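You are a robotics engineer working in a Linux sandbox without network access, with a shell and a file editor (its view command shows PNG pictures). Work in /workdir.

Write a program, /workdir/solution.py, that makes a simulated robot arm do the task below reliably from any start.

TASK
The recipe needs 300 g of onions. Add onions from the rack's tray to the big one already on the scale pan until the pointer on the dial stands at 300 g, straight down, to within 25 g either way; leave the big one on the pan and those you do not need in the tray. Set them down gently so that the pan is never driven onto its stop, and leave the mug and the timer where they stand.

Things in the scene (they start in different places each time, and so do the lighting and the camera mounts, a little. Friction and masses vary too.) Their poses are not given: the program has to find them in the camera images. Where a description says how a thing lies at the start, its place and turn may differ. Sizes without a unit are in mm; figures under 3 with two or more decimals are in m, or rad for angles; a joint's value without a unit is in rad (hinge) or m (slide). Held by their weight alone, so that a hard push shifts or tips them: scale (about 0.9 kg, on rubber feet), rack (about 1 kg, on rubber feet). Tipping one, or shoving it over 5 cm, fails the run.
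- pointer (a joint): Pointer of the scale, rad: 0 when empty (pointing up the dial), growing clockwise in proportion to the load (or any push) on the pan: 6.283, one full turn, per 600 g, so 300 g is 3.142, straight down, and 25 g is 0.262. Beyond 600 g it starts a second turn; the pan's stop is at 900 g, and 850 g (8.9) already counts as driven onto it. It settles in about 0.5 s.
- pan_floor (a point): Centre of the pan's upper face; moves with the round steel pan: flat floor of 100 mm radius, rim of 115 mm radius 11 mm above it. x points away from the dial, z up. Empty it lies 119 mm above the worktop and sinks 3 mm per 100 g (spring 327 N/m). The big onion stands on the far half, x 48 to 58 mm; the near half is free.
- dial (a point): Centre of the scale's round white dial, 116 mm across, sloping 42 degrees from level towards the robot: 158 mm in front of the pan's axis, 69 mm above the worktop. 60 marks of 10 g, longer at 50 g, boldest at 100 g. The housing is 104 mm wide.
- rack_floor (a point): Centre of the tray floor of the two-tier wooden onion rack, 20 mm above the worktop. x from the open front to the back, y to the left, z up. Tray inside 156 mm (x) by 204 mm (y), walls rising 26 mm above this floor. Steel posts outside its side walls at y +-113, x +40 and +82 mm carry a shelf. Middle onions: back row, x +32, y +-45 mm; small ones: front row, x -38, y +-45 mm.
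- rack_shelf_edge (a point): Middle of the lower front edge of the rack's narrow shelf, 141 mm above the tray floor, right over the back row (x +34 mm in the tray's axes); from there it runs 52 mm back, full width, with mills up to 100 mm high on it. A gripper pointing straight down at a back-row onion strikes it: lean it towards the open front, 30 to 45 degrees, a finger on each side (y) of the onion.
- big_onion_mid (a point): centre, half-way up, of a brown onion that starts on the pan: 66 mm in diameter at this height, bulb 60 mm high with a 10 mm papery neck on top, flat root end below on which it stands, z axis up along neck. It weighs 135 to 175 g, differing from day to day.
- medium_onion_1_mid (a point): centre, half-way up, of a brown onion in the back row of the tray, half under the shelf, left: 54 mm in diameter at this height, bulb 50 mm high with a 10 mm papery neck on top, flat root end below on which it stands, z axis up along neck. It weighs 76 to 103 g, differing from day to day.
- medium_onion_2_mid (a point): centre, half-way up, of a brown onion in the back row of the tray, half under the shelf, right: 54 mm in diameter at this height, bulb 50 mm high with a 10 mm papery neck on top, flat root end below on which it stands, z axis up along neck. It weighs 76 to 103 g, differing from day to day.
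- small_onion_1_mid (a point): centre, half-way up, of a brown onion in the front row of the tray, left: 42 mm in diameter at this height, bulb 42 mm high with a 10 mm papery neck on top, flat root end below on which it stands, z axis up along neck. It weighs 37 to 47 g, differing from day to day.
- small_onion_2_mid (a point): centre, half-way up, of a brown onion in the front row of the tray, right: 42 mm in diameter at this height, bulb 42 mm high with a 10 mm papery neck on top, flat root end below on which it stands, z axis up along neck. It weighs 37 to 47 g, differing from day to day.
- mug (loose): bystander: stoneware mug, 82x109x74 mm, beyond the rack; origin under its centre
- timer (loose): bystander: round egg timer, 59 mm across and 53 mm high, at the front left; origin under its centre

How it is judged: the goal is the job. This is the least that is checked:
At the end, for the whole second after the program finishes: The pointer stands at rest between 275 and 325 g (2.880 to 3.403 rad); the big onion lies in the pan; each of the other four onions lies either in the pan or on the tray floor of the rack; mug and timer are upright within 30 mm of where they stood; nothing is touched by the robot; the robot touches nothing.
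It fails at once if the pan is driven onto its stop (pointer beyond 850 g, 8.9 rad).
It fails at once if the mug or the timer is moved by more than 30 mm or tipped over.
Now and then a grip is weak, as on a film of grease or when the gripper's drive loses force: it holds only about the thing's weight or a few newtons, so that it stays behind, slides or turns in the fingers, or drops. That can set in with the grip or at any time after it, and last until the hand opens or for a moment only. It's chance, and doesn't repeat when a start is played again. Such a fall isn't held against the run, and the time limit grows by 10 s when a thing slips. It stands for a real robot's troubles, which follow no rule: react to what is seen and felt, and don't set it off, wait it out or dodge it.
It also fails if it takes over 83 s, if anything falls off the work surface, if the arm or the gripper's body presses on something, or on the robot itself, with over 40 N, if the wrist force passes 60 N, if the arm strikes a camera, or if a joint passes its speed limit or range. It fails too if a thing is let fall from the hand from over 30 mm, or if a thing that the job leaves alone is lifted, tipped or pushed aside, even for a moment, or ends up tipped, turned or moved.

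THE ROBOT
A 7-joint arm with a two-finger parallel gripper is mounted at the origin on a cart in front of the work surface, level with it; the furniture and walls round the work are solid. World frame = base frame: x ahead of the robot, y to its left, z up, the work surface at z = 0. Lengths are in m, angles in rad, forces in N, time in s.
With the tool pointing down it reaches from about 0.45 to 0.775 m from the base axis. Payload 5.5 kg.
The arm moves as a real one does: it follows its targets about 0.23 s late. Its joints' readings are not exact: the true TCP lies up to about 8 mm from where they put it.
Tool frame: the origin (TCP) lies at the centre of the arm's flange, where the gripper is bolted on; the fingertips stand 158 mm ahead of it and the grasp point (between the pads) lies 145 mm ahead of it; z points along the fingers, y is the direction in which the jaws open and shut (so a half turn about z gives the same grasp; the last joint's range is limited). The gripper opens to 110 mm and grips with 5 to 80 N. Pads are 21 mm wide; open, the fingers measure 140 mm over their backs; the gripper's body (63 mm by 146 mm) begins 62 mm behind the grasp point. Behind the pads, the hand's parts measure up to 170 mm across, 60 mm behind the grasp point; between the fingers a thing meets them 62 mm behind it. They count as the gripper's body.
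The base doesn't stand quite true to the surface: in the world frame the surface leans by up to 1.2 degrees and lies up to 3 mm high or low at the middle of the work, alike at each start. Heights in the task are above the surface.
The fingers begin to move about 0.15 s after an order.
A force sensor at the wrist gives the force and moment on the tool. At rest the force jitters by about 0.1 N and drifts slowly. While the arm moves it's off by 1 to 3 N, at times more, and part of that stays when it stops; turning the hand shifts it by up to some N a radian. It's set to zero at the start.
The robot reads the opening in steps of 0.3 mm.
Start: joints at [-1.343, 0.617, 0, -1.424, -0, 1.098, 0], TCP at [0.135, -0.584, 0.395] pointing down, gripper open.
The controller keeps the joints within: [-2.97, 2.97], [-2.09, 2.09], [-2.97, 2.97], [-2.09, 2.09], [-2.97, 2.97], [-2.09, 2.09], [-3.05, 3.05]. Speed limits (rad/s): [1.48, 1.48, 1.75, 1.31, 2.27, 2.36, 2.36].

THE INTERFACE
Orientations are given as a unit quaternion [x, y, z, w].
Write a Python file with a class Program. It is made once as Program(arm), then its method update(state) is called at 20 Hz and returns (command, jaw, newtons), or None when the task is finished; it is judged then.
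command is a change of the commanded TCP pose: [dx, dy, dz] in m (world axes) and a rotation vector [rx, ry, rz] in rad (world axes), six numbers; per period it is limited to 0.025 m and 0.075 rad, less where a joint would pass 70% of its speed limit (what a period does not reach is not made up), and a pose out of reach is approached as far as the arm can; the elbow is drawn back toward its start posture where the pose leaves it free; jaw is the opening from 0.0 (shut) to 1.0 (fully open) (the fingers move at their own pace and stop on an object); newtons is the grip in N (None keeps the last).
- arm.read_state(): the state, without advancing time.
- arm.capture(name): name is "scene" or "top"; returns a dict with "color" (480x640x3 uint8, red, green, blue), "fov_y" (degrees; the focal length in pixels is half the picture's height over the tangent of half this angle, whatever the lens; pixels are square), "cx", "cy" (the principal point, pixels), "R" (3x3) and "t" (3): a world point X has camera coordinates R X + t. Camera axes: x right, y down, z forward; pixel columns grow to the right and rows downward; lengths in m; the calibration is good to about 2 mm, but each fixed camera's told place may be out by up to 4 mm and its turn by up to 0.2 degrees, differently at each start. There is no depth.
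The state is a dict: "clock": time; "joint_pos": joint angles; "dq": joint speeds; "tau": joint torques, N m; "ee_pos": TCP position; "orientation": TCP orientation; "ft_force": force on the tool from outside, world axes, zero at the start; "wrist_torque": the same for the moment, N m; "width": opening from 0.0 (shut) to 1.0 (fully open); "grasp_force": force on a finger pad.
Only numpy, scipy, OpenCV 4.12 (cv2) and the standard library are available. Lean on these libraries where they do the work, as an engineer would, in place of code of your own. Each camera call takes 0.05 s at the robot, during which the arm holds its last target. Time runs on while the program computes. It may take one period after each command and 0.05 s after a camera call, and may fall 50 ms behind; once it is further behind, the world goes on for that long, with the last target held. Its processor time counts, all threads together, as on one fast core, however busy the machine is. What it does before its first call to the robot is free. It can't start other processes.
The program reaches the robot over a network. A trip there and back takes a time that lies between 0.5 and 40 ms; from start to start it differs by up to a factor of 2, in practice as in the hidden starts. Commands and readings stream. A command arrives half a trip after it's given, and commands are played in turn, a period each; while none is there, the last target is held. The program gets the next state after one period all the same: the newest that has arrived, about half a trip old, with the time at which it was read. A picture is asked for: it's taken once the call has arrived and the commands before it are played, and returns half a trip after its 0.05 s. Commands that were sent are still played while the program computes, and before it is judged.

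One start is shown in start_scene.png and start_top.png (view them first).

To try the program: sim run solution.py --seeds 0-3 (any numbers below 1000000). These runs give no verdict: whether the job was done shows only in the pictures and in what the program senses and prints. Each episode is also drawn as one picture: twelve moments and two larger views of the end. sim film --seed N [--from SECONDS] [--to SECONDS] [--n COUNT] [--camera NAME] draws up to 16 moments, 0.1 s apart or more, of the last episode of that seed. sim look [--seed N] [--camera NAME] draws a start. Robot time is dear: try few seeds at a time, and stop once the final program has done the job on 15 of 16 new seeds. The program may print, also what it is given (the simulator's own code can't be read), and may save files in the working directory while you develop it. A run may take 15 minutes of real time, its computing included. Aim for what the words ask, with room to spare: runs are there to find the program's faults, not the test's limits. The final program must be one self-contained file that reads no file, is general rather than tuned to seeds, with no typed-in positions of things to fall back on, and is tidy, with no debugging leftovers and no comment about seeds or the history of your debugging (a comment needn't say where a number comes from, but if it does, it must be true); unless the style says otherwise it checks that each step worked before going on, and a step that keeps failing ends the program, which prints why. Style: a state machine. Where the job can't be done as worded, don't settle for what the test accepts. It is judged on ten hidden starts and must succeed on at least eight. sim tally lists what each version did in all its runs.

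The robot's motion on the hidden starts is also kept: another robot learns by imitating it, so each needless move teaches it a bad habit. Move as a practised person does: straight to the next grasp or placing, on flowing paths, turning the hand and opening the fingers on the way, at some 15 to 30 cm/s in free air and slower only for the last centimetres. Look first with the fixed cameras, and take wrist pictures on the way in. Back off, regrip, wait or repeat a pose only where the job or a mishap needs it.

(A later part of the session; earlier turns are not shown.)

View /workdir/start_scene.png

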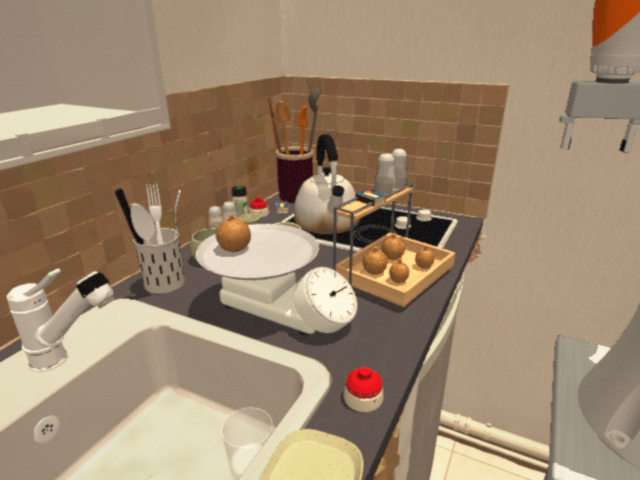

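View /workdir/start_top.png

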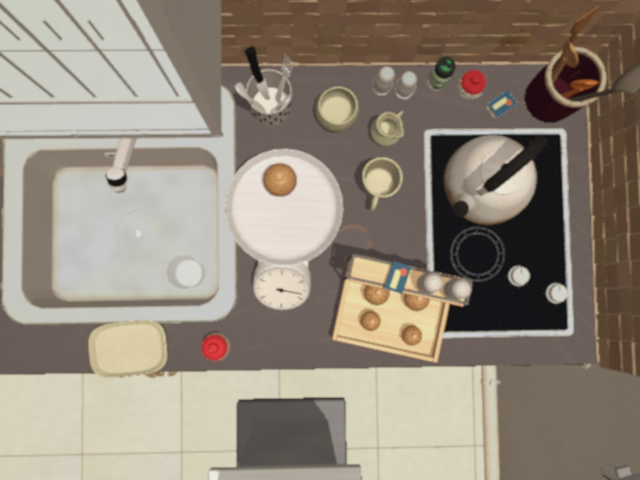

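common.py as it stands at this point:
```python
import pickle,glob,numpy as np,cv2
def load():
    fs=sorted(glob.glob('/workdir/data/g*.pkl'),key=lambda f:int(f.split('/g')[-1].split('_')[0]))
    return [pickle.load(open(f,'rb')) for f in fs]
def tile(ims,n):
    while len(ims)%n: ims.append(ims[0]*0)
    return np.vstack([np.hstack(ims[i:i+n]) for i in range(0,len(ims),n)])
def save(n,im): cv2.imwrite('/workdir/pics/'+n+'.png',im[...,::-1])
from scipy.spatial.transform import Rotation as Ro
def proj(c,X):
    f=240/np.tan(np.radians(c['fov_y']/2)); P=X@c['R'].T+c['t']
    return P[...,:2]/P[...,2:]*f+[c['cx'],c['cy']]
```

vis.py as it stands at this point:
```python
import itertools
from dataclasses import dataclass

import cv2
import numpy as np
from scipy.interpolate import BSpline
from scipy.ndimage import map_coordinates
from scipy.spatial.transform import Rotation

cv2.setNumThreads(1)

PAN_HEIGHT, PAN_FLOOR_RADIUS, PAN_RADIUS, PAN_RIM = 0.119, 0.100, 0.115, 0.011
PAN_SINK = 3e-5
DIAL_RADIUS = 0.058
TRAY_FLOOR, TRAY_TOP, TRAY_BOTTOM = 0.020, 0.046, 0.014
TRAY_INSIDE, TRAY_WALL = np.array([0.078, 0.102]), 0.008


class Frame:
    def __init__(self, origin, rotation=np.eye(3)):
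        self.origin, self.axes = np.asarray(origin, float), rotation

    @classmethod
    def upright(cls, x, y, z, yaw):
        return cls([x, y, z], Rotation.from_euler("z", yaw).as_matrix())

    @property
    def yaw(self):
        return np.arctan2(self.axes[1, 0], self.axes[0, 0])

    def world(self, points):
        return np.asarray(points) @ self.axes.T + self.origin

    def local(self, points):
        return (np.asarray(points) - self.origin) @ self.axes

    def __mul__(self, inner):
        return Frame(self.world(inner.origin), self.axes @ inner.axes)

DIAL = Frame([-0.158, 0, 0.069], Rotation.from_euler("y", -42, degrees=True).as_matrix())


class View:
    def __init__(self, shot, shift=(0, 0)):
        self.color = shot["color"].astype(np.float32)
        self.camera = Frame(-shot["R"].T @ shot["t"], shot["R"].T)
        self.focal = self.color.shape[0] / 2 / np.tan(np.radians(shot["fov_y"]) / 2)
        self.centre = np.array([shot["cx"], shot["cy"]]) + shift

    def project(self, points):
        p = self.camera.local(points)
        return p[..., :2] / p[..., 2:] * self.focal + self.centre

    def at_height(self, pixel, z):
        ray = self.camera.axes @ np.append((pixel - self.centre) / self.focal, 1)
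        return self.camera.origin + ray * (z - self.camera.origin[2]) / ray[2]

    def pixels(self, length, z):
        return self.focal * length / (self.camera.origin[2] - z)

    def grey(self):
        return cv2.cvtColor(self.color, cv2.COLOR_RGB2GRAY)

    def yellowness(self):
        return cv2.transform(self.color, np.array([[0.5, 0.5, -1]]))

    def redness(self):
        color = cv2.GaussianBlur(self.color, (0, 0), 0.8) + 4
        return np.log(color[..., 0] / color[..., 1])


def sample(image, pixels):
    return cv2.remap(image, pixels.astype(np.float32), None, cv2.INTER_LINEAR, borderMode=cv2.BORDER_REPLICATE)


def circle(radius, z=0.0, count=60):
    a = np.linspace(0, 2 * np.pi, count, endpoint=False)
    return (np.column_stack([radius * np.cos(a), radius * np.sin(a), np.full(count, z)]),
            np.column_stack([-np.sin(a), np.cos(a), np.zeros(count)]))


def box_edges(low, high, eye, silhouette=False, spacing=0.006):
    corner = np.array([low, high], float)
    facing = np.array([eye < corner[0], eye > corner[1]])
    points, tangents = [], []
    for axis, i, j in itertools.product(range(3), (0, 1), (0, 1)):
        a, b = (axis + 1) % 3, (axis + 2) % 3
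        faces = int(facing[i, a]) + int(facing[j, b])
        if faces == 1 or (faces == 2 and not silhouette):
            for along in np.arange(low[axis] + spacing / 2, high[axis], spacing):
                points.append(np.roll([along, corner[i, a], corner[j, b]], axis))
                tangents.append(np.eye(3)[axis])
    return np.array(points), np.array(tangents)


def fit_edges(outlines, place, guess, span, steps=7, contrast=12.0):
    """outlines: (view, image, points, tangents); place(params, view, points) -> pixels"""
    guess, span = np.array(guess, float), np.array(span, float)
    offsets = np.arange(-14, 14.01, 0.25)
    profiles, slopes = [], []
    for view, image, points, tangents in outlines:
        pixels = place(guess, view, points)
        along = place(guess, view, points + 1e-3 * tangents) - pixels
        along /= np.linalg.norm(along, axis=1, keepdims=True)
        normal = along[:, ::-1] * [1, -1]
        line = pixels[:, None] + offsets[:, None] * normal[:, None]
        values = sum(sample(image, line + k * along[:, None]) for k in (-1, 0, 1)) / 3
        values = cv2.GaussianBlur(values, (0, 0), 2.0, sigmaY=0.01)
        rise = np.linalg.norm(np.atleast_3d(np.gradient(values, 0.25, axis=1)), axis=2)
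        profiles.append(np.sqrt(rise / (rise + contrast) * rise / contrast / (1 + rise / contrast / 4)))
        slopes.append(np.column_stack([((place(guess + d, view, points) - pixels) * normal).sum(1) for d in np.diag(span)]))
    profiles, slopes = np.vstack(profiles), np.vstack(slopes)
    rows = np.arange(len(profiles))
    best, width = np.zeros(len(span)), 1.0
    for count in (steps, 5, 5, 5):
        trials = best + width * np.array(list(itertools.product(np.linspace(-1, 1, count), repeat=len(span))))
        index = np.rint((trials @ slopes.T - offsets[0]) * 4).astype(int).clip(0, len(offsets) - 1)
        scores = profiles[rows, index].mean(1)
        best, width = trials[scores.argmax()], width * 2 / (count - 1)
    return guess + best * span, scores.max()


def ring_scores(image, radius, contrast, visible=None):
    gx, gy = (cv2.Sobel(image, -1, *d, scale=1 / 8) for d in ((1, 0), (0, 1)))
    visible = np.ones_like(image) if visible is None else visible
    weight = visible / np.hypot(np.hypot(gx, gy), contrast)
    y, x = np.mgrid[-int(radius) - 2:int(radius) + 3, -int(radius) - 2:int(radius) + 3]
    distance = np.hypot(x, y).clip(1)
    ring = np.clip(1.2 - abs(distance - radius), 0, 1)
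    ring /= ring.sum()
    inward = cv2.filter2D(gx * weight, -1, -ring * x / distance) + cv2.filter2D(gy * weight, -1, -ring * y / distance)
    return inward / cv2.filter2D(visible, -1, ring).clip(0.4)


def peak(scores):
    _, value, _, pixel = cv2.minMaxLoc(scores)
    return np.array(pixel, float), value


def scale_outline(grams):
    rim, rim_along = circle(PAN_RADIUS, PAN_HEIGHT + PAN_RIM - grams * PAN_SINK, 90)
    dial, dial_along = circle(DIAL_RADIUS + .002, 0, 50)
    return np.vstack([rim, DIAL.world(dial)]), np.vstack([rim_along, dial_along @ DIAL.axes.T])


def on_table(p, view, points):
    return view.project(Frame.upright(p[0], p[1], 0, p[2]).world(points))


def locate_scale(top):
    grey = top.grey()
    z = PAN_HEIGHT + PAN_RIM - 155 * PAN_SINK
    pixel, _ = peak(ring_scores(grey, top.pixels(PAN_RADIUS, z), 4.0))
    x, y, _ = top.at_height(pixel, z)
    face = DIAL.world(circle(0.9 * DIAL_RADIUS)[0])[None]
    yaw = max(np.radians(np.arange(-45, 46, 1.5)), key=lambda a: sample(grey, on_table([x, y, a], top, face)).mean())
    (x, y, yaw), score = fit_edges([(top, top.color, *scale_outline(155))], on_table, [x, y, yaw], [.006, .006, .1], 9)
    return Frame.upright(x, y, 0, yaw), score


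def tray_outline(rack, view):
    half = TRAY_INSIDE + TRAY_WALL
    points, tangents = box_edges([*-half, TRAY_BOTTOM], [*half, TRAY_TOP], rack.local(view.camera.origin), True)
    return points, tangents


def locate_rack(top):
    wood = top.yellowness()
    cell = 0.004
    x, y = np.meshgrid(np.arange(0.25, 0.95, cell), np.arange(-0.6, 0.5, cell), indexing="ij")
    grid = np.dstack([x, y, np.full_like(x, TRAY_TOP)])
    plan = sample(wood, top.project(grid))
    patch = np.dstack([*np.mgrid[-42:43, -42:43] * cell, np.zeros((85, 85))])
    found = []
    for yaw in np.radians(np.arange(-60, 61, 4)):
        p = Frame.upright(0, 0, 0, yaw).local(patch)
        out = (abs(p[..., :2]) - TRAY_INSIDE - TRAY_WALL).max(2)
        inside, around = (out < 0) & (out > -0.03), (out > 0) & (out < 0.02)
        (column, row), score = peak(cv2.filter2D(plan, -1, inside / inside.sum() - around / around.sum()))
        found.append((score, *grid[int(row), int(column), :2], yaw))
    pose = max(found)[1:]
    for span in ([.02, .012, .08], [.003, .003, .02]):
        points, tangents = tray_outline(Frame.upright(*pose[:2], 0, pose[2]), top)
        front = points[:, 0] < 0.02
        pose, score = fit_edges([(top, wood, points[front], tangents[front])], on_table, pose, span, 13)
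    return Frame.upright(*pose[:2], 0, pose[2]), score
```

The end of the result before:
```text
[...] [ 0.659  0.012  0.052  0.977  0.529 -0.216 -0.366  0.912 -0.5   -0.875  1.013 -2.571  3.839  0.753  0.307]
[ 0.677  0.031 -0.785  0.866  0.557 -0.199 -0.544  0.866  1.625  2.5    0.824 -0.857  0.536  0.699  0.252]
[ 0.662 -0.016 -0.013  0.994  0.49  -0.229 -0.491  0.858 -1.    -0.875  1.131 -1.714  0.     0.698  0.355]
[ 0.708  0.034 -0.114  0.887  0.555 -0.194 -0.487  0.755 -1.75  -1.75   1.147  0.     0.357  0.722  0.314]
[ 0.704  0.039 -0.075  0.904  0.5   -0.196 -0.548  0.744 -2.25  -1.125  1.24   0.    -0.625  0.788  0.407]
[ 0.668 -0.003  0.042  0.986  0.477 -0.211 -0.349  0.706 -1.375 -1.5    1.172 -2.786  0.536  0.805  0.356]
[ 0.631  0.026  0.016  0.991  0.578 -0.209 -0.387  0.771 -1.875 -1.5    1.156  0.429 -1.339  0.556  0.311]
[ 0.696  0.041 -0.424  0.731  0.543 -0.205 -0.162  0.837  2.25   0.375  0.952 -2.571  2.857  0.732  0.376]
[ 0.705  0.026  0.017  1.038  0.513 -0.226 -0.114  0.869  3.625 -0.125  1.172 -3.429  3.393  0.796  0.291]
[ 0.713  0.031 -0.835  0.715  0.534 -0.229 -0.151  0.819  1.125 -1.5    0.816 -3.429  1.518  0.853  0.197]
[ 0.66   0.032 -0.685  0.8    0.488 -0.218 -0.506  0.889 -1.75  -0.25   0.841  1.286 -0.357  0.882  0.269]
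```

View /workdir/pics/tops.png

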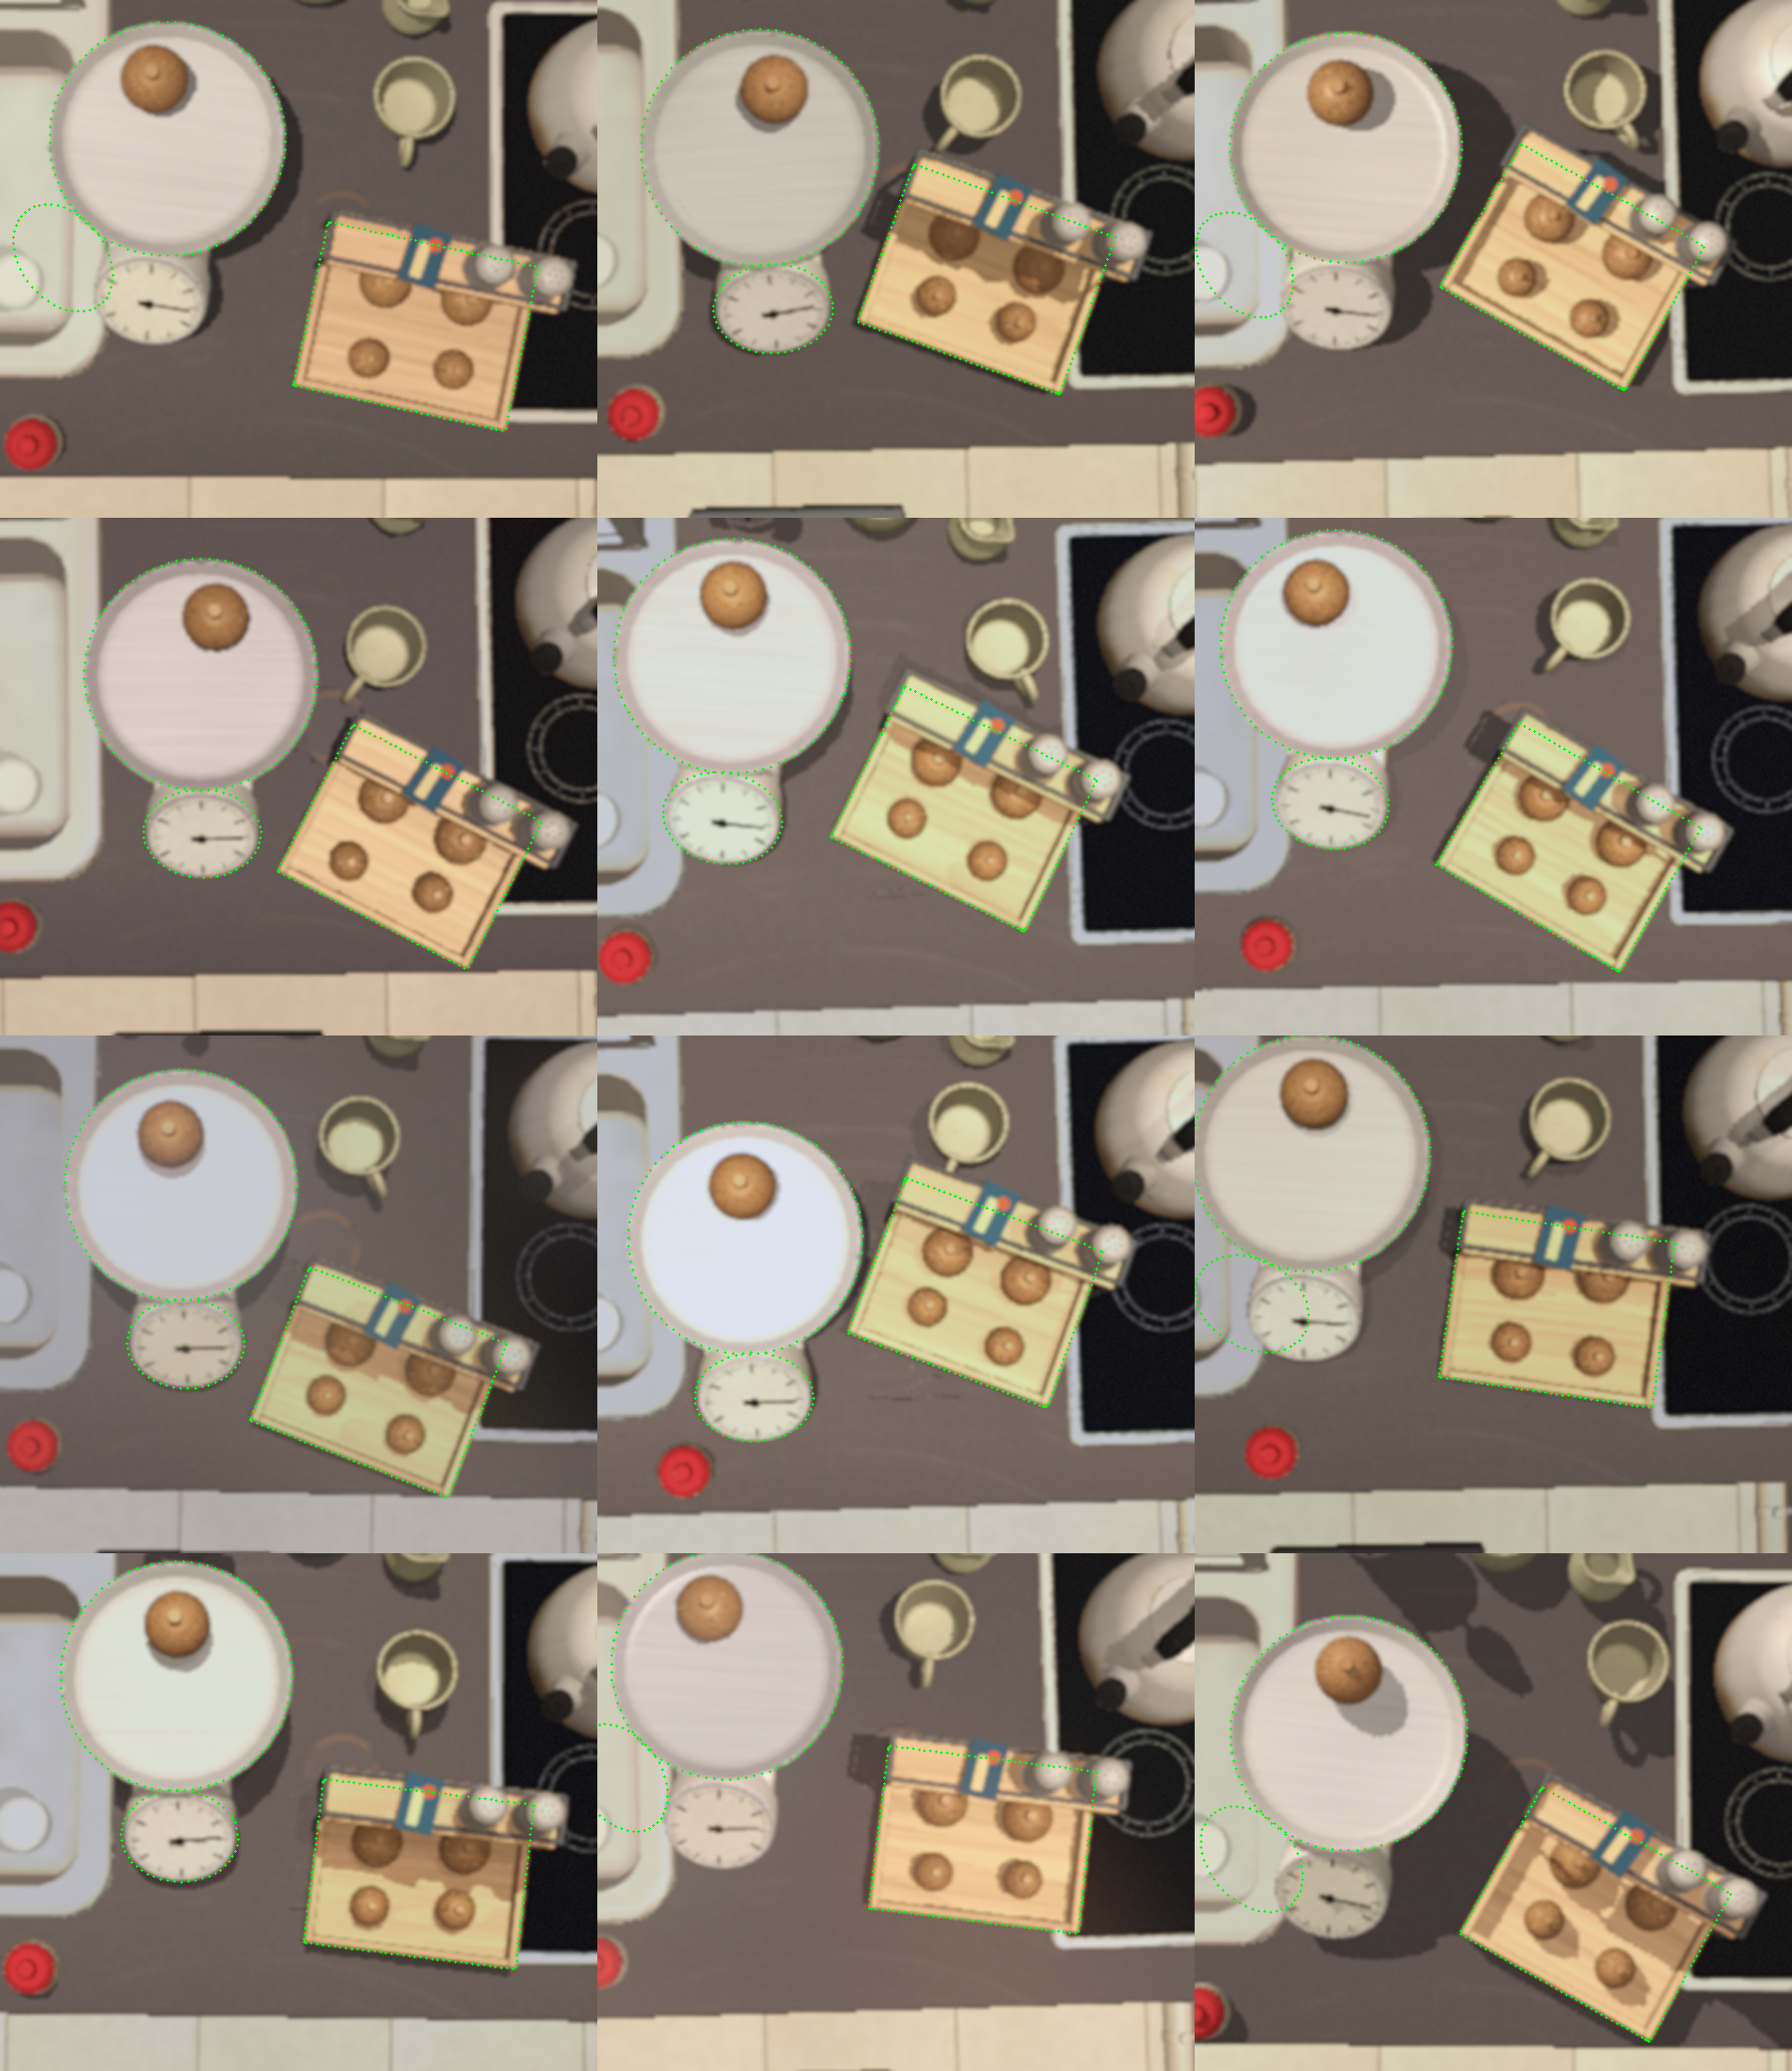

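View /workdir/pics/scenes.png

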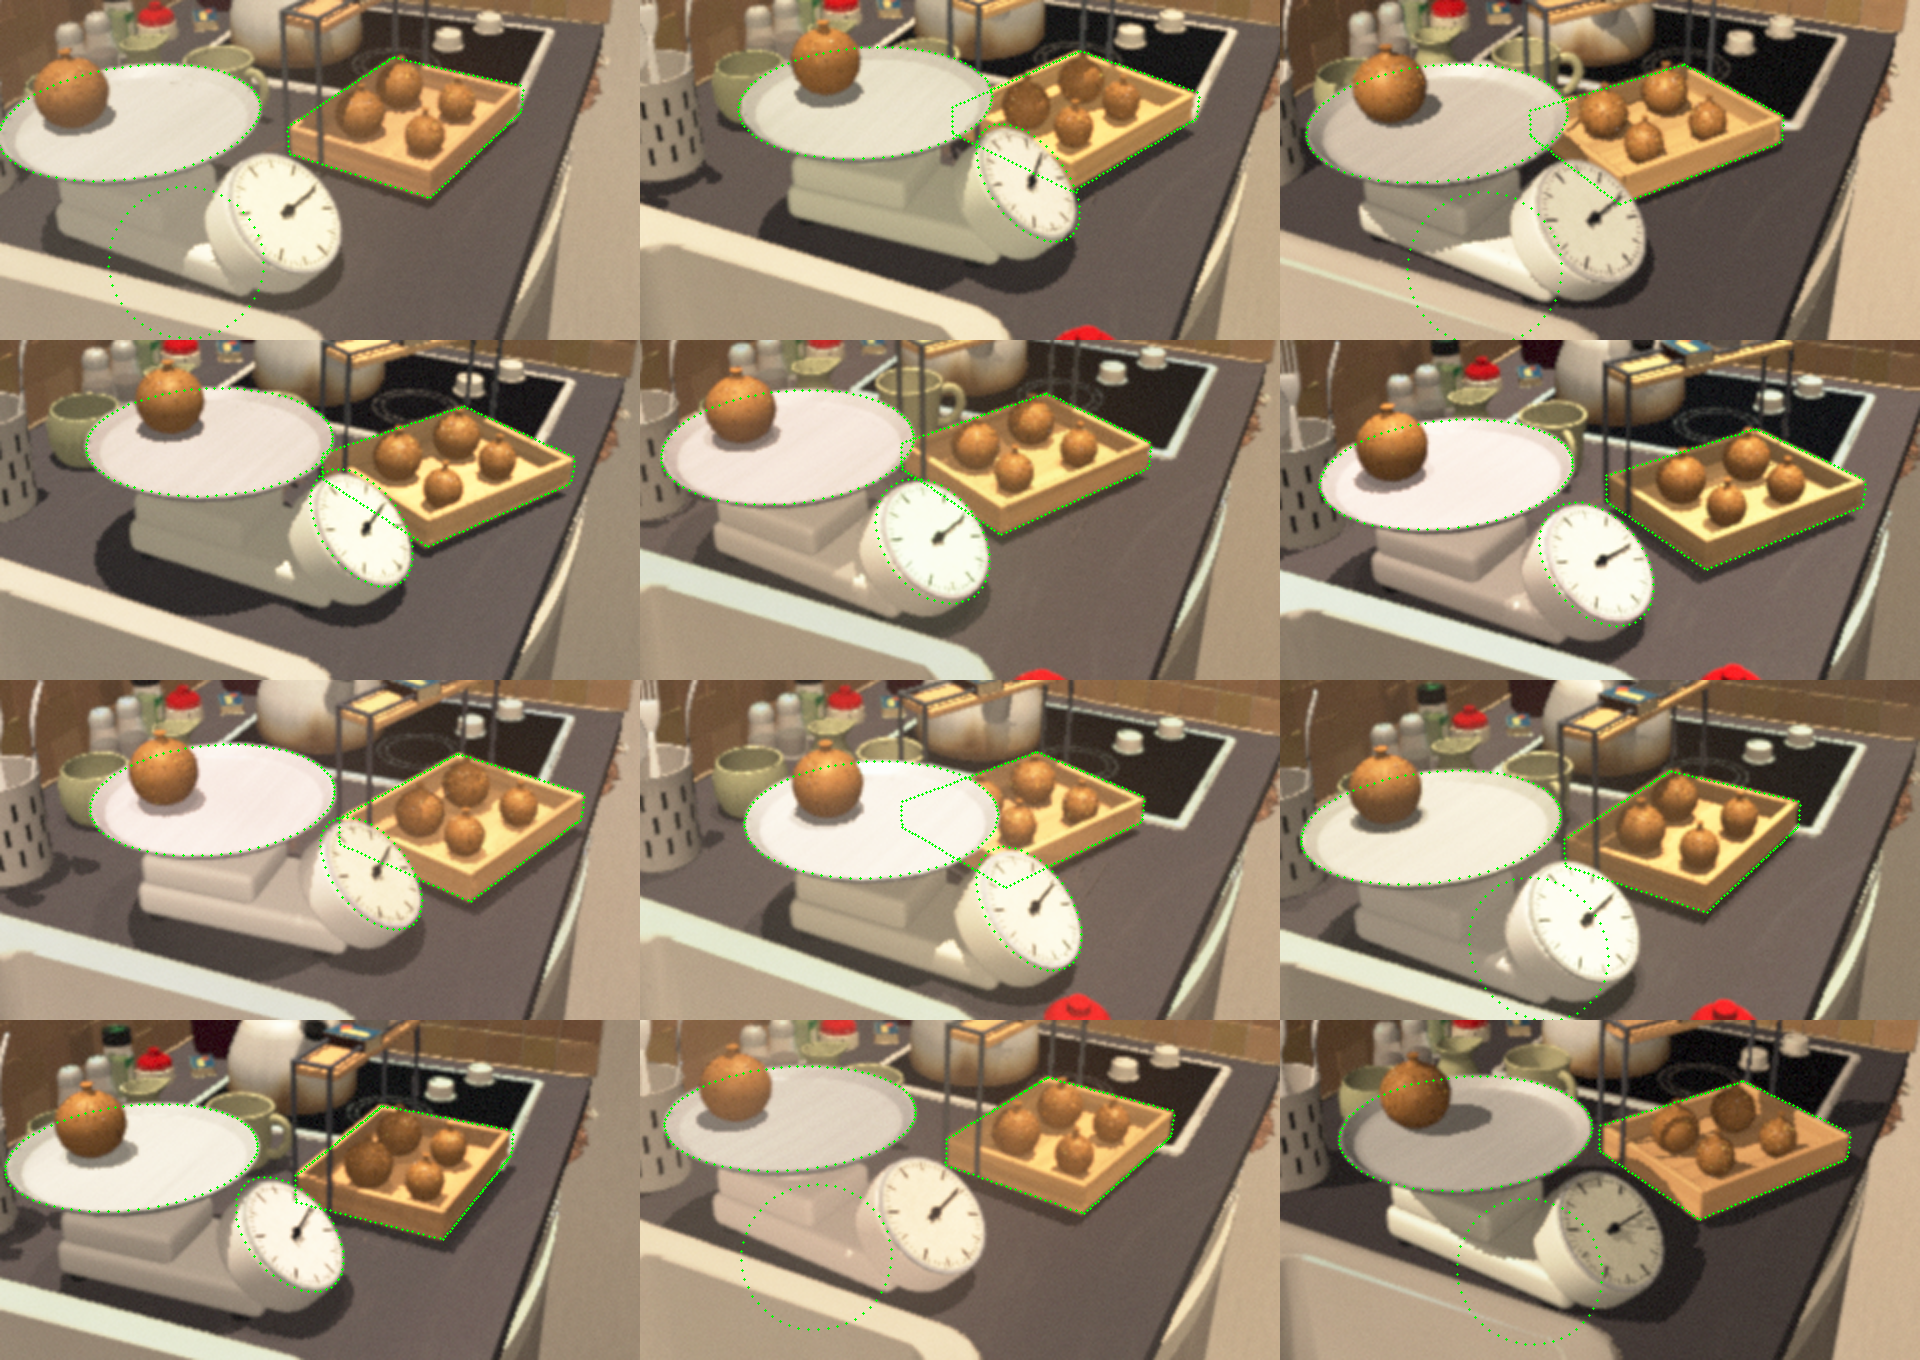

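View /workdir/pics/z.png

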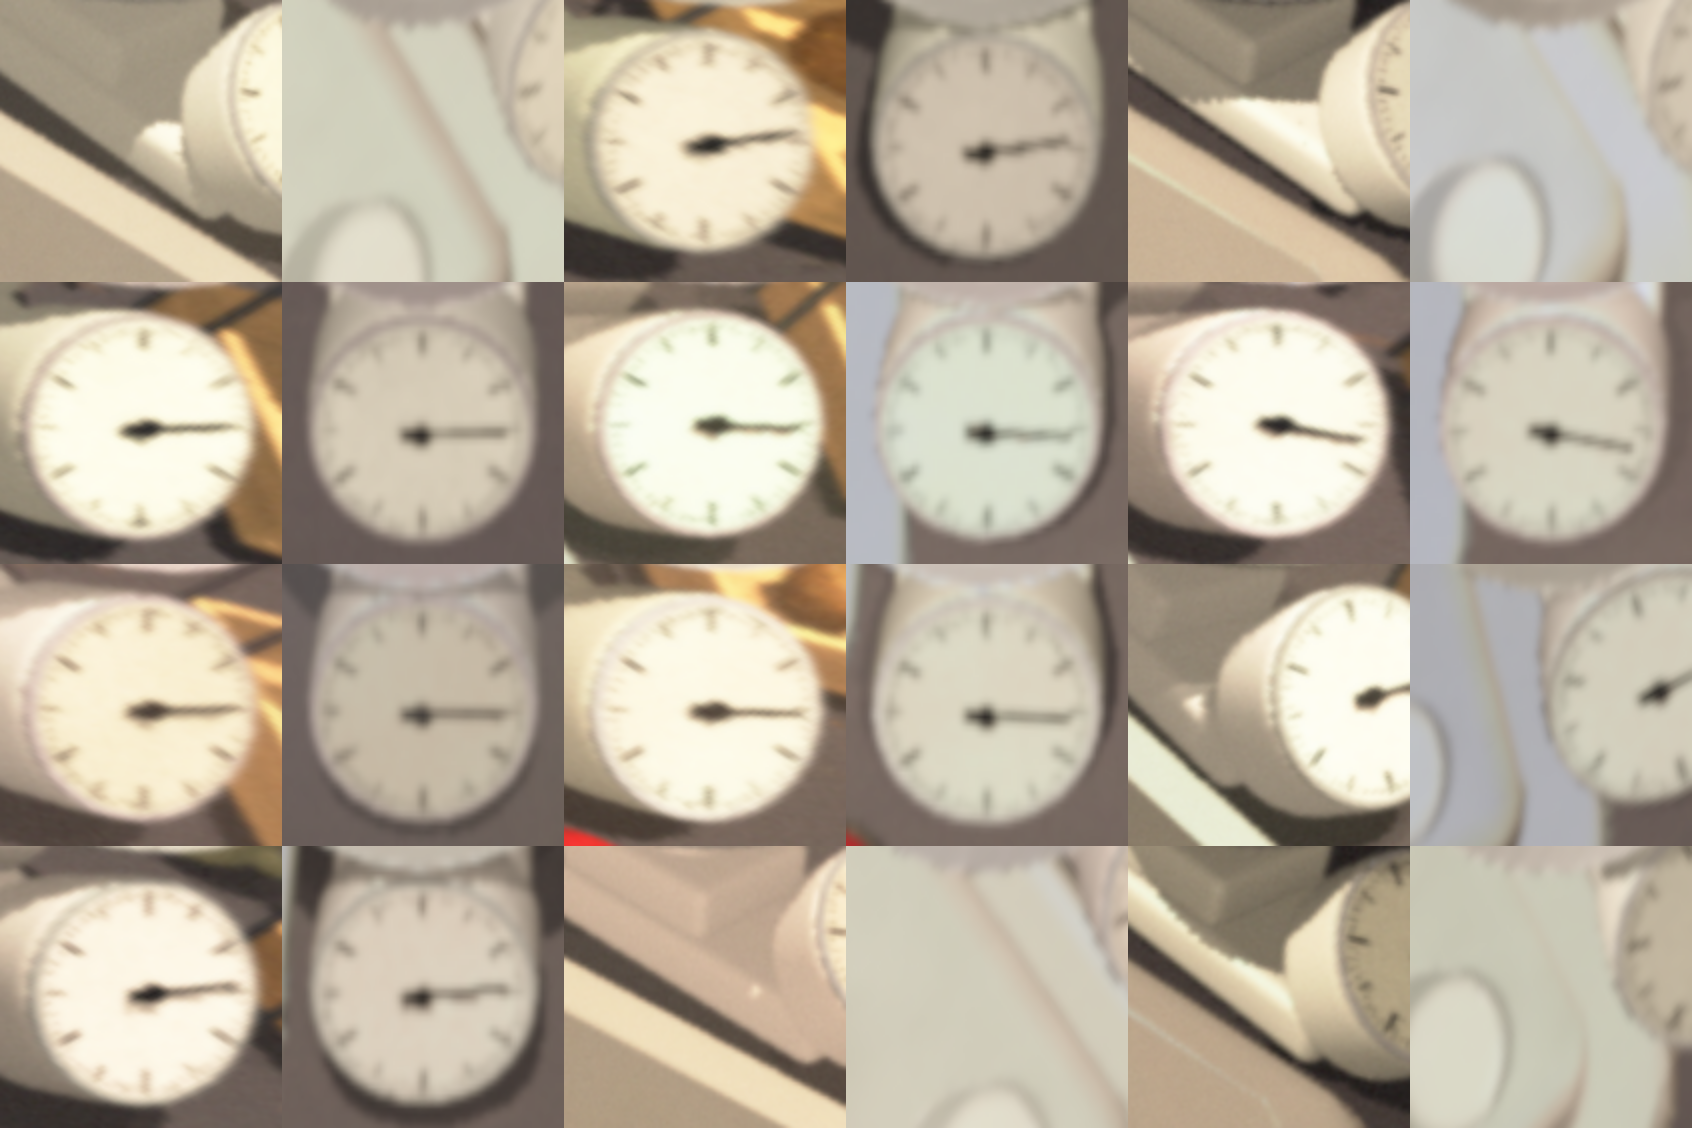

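```bash
cd /workdir; python3 - <<'E'
s=open('vis.py').read()
s=s.replace('''    face = DIAL.world(circle(0.9 * DIAL_RADIUS)[0])[None]
    yaw = max(np.radians(np.arange(-45, 46, 1.5)), key=lambda a: sample(grey, on_table([x, y, a], top, face)).mean())
''','''    hub, face = (DIAL.world(circle(radius, POINTER_HEIGHT)[0])[None] for radius in (0.003, 0.025))
    yaw = max(np.radians(np.arange(-60, 61)), key=lambda a: np.percentile(sample(grey, on_table([x, y, a], top, face)), 20)
              - sample(grey, on_table([x, y, a], top, hub)).mean())
''').replace("DIAL_RADIUS = 0.058","DIAL_RADIUS, POINTER_HEIGHT = 0.058, 0.003").replace("circle(PAN_RADIUS, PAN_H","circle(PAN_RADIUS+.001, PAN_H")
s+='''
from scipy.optimize import minimize
def dial_ink(view, dial, height):
    up, left = np.mgrid[-64:65, -64:65] * 1e-3
    face = sample(view.grey(), view.project(dial.world(np.dstack([up, left, np.full_like(up, height)]))))
    paper = cv2.morphologyEx(face, cv2.MORPH_CLOSE, cv2.getStructuringElement(cv2.MORPH_ELLIPSE, (17, 17)))
    return 1 - face / paper.clip(1)

def align_dial(view, dial):
    ink = cv2.GaussianBlur(dial_ink(view, dial, 0).clip(0,.3), (0, 0), 1.0)
    radius, angle = np.meshgrid(np.arange(44, 53), np.radians(np.arange(0, 360, 30)))
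    def miss(p):
        a = angle + np.radians(p[2])
        return -map_coordinates(ink, [64 + p[0] + radius * np.cos(a), 64 + p[1] + radius * np.sin(a)], order=1).mean()
    p = minimize(miss, np.zeros(3), method="Nelder-Mead", options={"initial_simplex": np.vstack([np.zeros(3), 1.5*np.eye(3)]), "xatol": 0.02}).x
    return dial * Frame.upright(p[0] * 1e-3, p[1] * 1e-3, 0, np.radians(p[2])),p

def read_pointer(view, dial, h=POINTER_HEIGHT):
    ink = dial_ink(view, dial, h)
    angle, radius = np.meshgrid(np.radians(np.arange(360)), np.arange(12, 42), indexing="ij")
    rays = map_coordinates(ink, [64 + radius * np.cos(angle), 64 - radius * np.sin(angle)], order=1).mean(1)
    a = np.radians(rays.argmax())
    along, across = np.meshgrid(np.arange(8, 43), np.arange(-5, 5.1, .5), indexing="ij")
    strip = map_coordinates(ink, [64 + along * np.cos(a) - across * np.sin(a), 64 - along * np.sin(a) - across * np.cos(a)], order=1) ** 3
    middle = (strip * across).sum(1) / strip.sum(1)
    sl, ic = np.polyfit(along[:, 0], middle, 1)
    s0=(middle*along[:,0]).sum()/(along[:,0]**2).sum()
    return (a + sl) * 600 / 2 / np.pi, (a+s0)*300/np.pi, ic, rays.max()
'''
open('vis.py','w').write(s)
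E
cat > t5.py <<'E'
from common import *
from vis import *
np.set_printoptions(suppress=True,linewidth=200)
D=load();C=[]
def setup(d):
    top,sc=View(d['top']),View(d['scene'])
    S,s=locate_scale(top); Rk,r=locate_rack(top)
    sh,q=fit_edges([(sc,sc.color,*scale_outline(155))],lambda p,v,P:v.project(S.world(P))+p,[0,0],[7,7],15)
    sc.centre=sc.centre+sh
    return top,sc,S,Rk,sh
if __name__=='__main__':
  for d in D:
    top,sc,S,Rk,sh=setup(d); o=[S.yaw,*sh]
    for v in (top,sc):
        F,p=align_dial(v,S*DIAL); o+=[*p,*read_pointer(v,F)]
        C.append(cv2.resize((dial_ink(v,F,0)[::-1,::-1]*400).clip(0,255).astype(np.uint8),None,fx=2,fy=2))
    print(np.round(o,2))
  cv2.imwrite('pics/z.png',tile(C,6))
E
python3 t5.py
cat > t6.py <<'E'
from t5 import *
log,shots=pickle.load(open(glob.glob('ex/*')[0],'rb'))
top,sc,S,Rk,sh=setup(D[0]);print(sh)
ims=[]
for st,a,b in [shots[i] for i in (1,2,3,4,5,6)]:
    H=Frame(st['ee_pos'],Ro.from_quat(st['orientation']).as_matrix())
    vs=[View(a,sh),View(b)]
    res=[]
    for hx,z0,z1 in itertools.product((.024,.025,.026),(0,.003,.006,.009),(.074,.077,.080,.083)):
        ol=[(v,v.color,*box_edges([-hx,-.073,z0],[hx,.073,z1],H.local(v.camera.origin))) for v in vs]
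        p,s=fit_edges(ol,lambda p,v,P:v.project(H.world(P)+p),[0,0,0],[.012]*3,13)
        res.append((s,hx,z0,z1,*p*1e3))
    res.sort(reverse=True); print(np.round(res[:4],3))
    s,hx,z0,z1,*p=res[0]; p=np.array(p)/1e3
    for v in vs:
        o=np.round(v.project(H.world([0,0,.08]))).astype(int)
        im=cv2.getRectSubPix(v.color.astype(np.uint8),(121,121),tuple(map(float,o))); im=cv2.resize(im,None,fx=4,fy=4,interpolation=cv2.INTER_CUBIC)
        w=st['width']*.055
        P=np.vstack([box_edges([-hx,-.073,z0],[hx,.073,z1],H.local(v.camera.origin))[0],box_edges([-.0105,w,.09],[.0105,w+.015,.158],H.local(v.camera.origin))[0]])
        for u in v.project(H.world(P)+p): cv2.circle(im,tuple(np.round((u-o+60.5)*4-.5).astype(int)),1,(0,255,0),-1)
        ims.append(im)
save('tops',tile(ims,4))
E
python3 t6.py
```

View /workdir/pics/z.png

View /workdir/pics/tops.png

```text
[ -0.12   3.87  -0.12  -3.67   1.06  -0.06 153.66 152.78  -0.27   0.24  -1.75  -2.78  -0.32 151.04 155.61   1.39   0.4 ]
[  0.06   0.87  -1.63  -3.65   0.18  -0.22 135.82 135.23  -0.18   0.29   0.76   3.74  -0.37 138.75 138.08  -0.2    0.4 ]
[ -0.12   1.5    2.62  -3.84   0.35   0.46 153.6  152.26  -0.41   0.25  -2.72  -3.73   0.32 152.32 156.31   1.21   0.49]
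[ -0.01  -1.    -0.88  -4.04   0.46  -0.06 147.6  144.22  -1.03   0.26  -2.24  -0.31  -0.35 146.05 148.06   0.61   0.4 ]
[ -0.07  -3.    -2.13  -1.63   6.58  -2.08 154.81 154.77  -0.01   0.25  -2.32   1.63  -1.85 152.21 155.61   1.03   0.37]
[ -0.07  -2.25  -1.25  -3.55   1.     0.   168.49 165.94  -0.78   0.24  -1.11  -2.86  -0.18 165.43 170.04   1.4    0.42]
[  0.04  -1.25  -1.75  -3.5    0.69  -0.   150.6  146.65  -1.21   0.27  -2.42  -1.19  -0.56 145.4  148.38   0.91   0.38]
[  0.02  -1.75  -1.75  -3.26   0.25   0.33 153.35 150.47  -0.88   0.25  -2.24  -1.61  -0.36 151.15 152.38   0.37   0.36]
[ -0.08   2.     0.62  -3.74   0.27   0.31 151.53 148.9   -0.8    0.28  -1.92  -2.08  -0.11 148.8  151.92   0.95   0.42]
[  0.02   4.25  -0.5   -3.     0.22   0.   140.99 140.26  -0.22   0.29  -2.27  -0.7   -0.32 141.24 143.11   0.57   0.39]
[ -0.09   0.75  -1.38  -3.76   1.27  -0.31 139.32 138.05  -0.39   0.22  -1.94  -1.5   -0.62 140.52 142.43   0.58   0.4 ]
[ -0.11  -2.25  -0.25  -2.79   2.21  -0.26 162.6  162.76   0.05   0.27  -1.13  -2.26  -0.38 161.09 162.02   0.28   0.36]
[ 3.875 -0.125]
[[ 0.724  0.024  0.009  0.077  2.75  -2.    -0.5  ]
 [ 0.717  0.024  0.009  0.074  3.    -2.    -2.5  ]
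 [ 0.716  0.024  0.006  0.074  3.75  -2.25  -3.25 ]
 [ 0.712  0.024  0.009  0.08   2.5   -2.     0.   ]]
[[ 0.771  0.024  0.009  0.077  3.5   -3.    -0.5  ]
 [ 0.763  0.025  0.009  0.077  3.5   -3.    -0.5  ]
 [ 0.761  0.024  0.009  0.08   3.75  -3.25   0.   ]
 [ 0.759  0.024  0.006  0.074  5.    -3.5   -3.   ]]
[[ 0.633  0.024  0.009  0.077  1.5   -7.25  -1.75 ]
 [ 0.628  0.024  0.006  0.074  2.    -7.5   -5.   ]
 [ 0.624  0.025  0.009  0.077  1.5   -7.5   -1.5  ]
 [ 0.616  0.025  0.006  0.074  2.    -7.5   -5.   ]]
[[ 0.725  0.024  0.009  0.077  4.5   -4.     0.5  ]
 [ 0.721  0.024  0.009  0.08   4.5   -4.     0.5  ]
 [ 0.715  0.024  0.006  0.077  5.75  -4.    -1.5  ]
 [ 0.714  0.024  0.006  0.074  5.75  -4.5   -1.75 ]]
[[ 0.607  0.024  0.006  0.074 -0.25  -4.75  -1.5  ]
 [ 0.607  0.024  0.009  0.077 -6.5    3.     4.   ]
 [ 0.601  0.025  0.009  0.077 -6.5    3.     4.   ]
 [ 0.6    0.024  0.006  0.077  0.25  -5.    -0.5  ]]
[[ 0.634  0.024  0.009  0.08   0.25  -4.5    2.   ]
 [ 0.631  0.024  0.006  0.077  0.    -4.25  -0.5  ]
 [ 0.628  0.024  0.003  0.074  0.    -4.    -3.25 ]
 [ 0.627  0.024  0.009  0.083  0.5   -3.75   3.25 ]]
```

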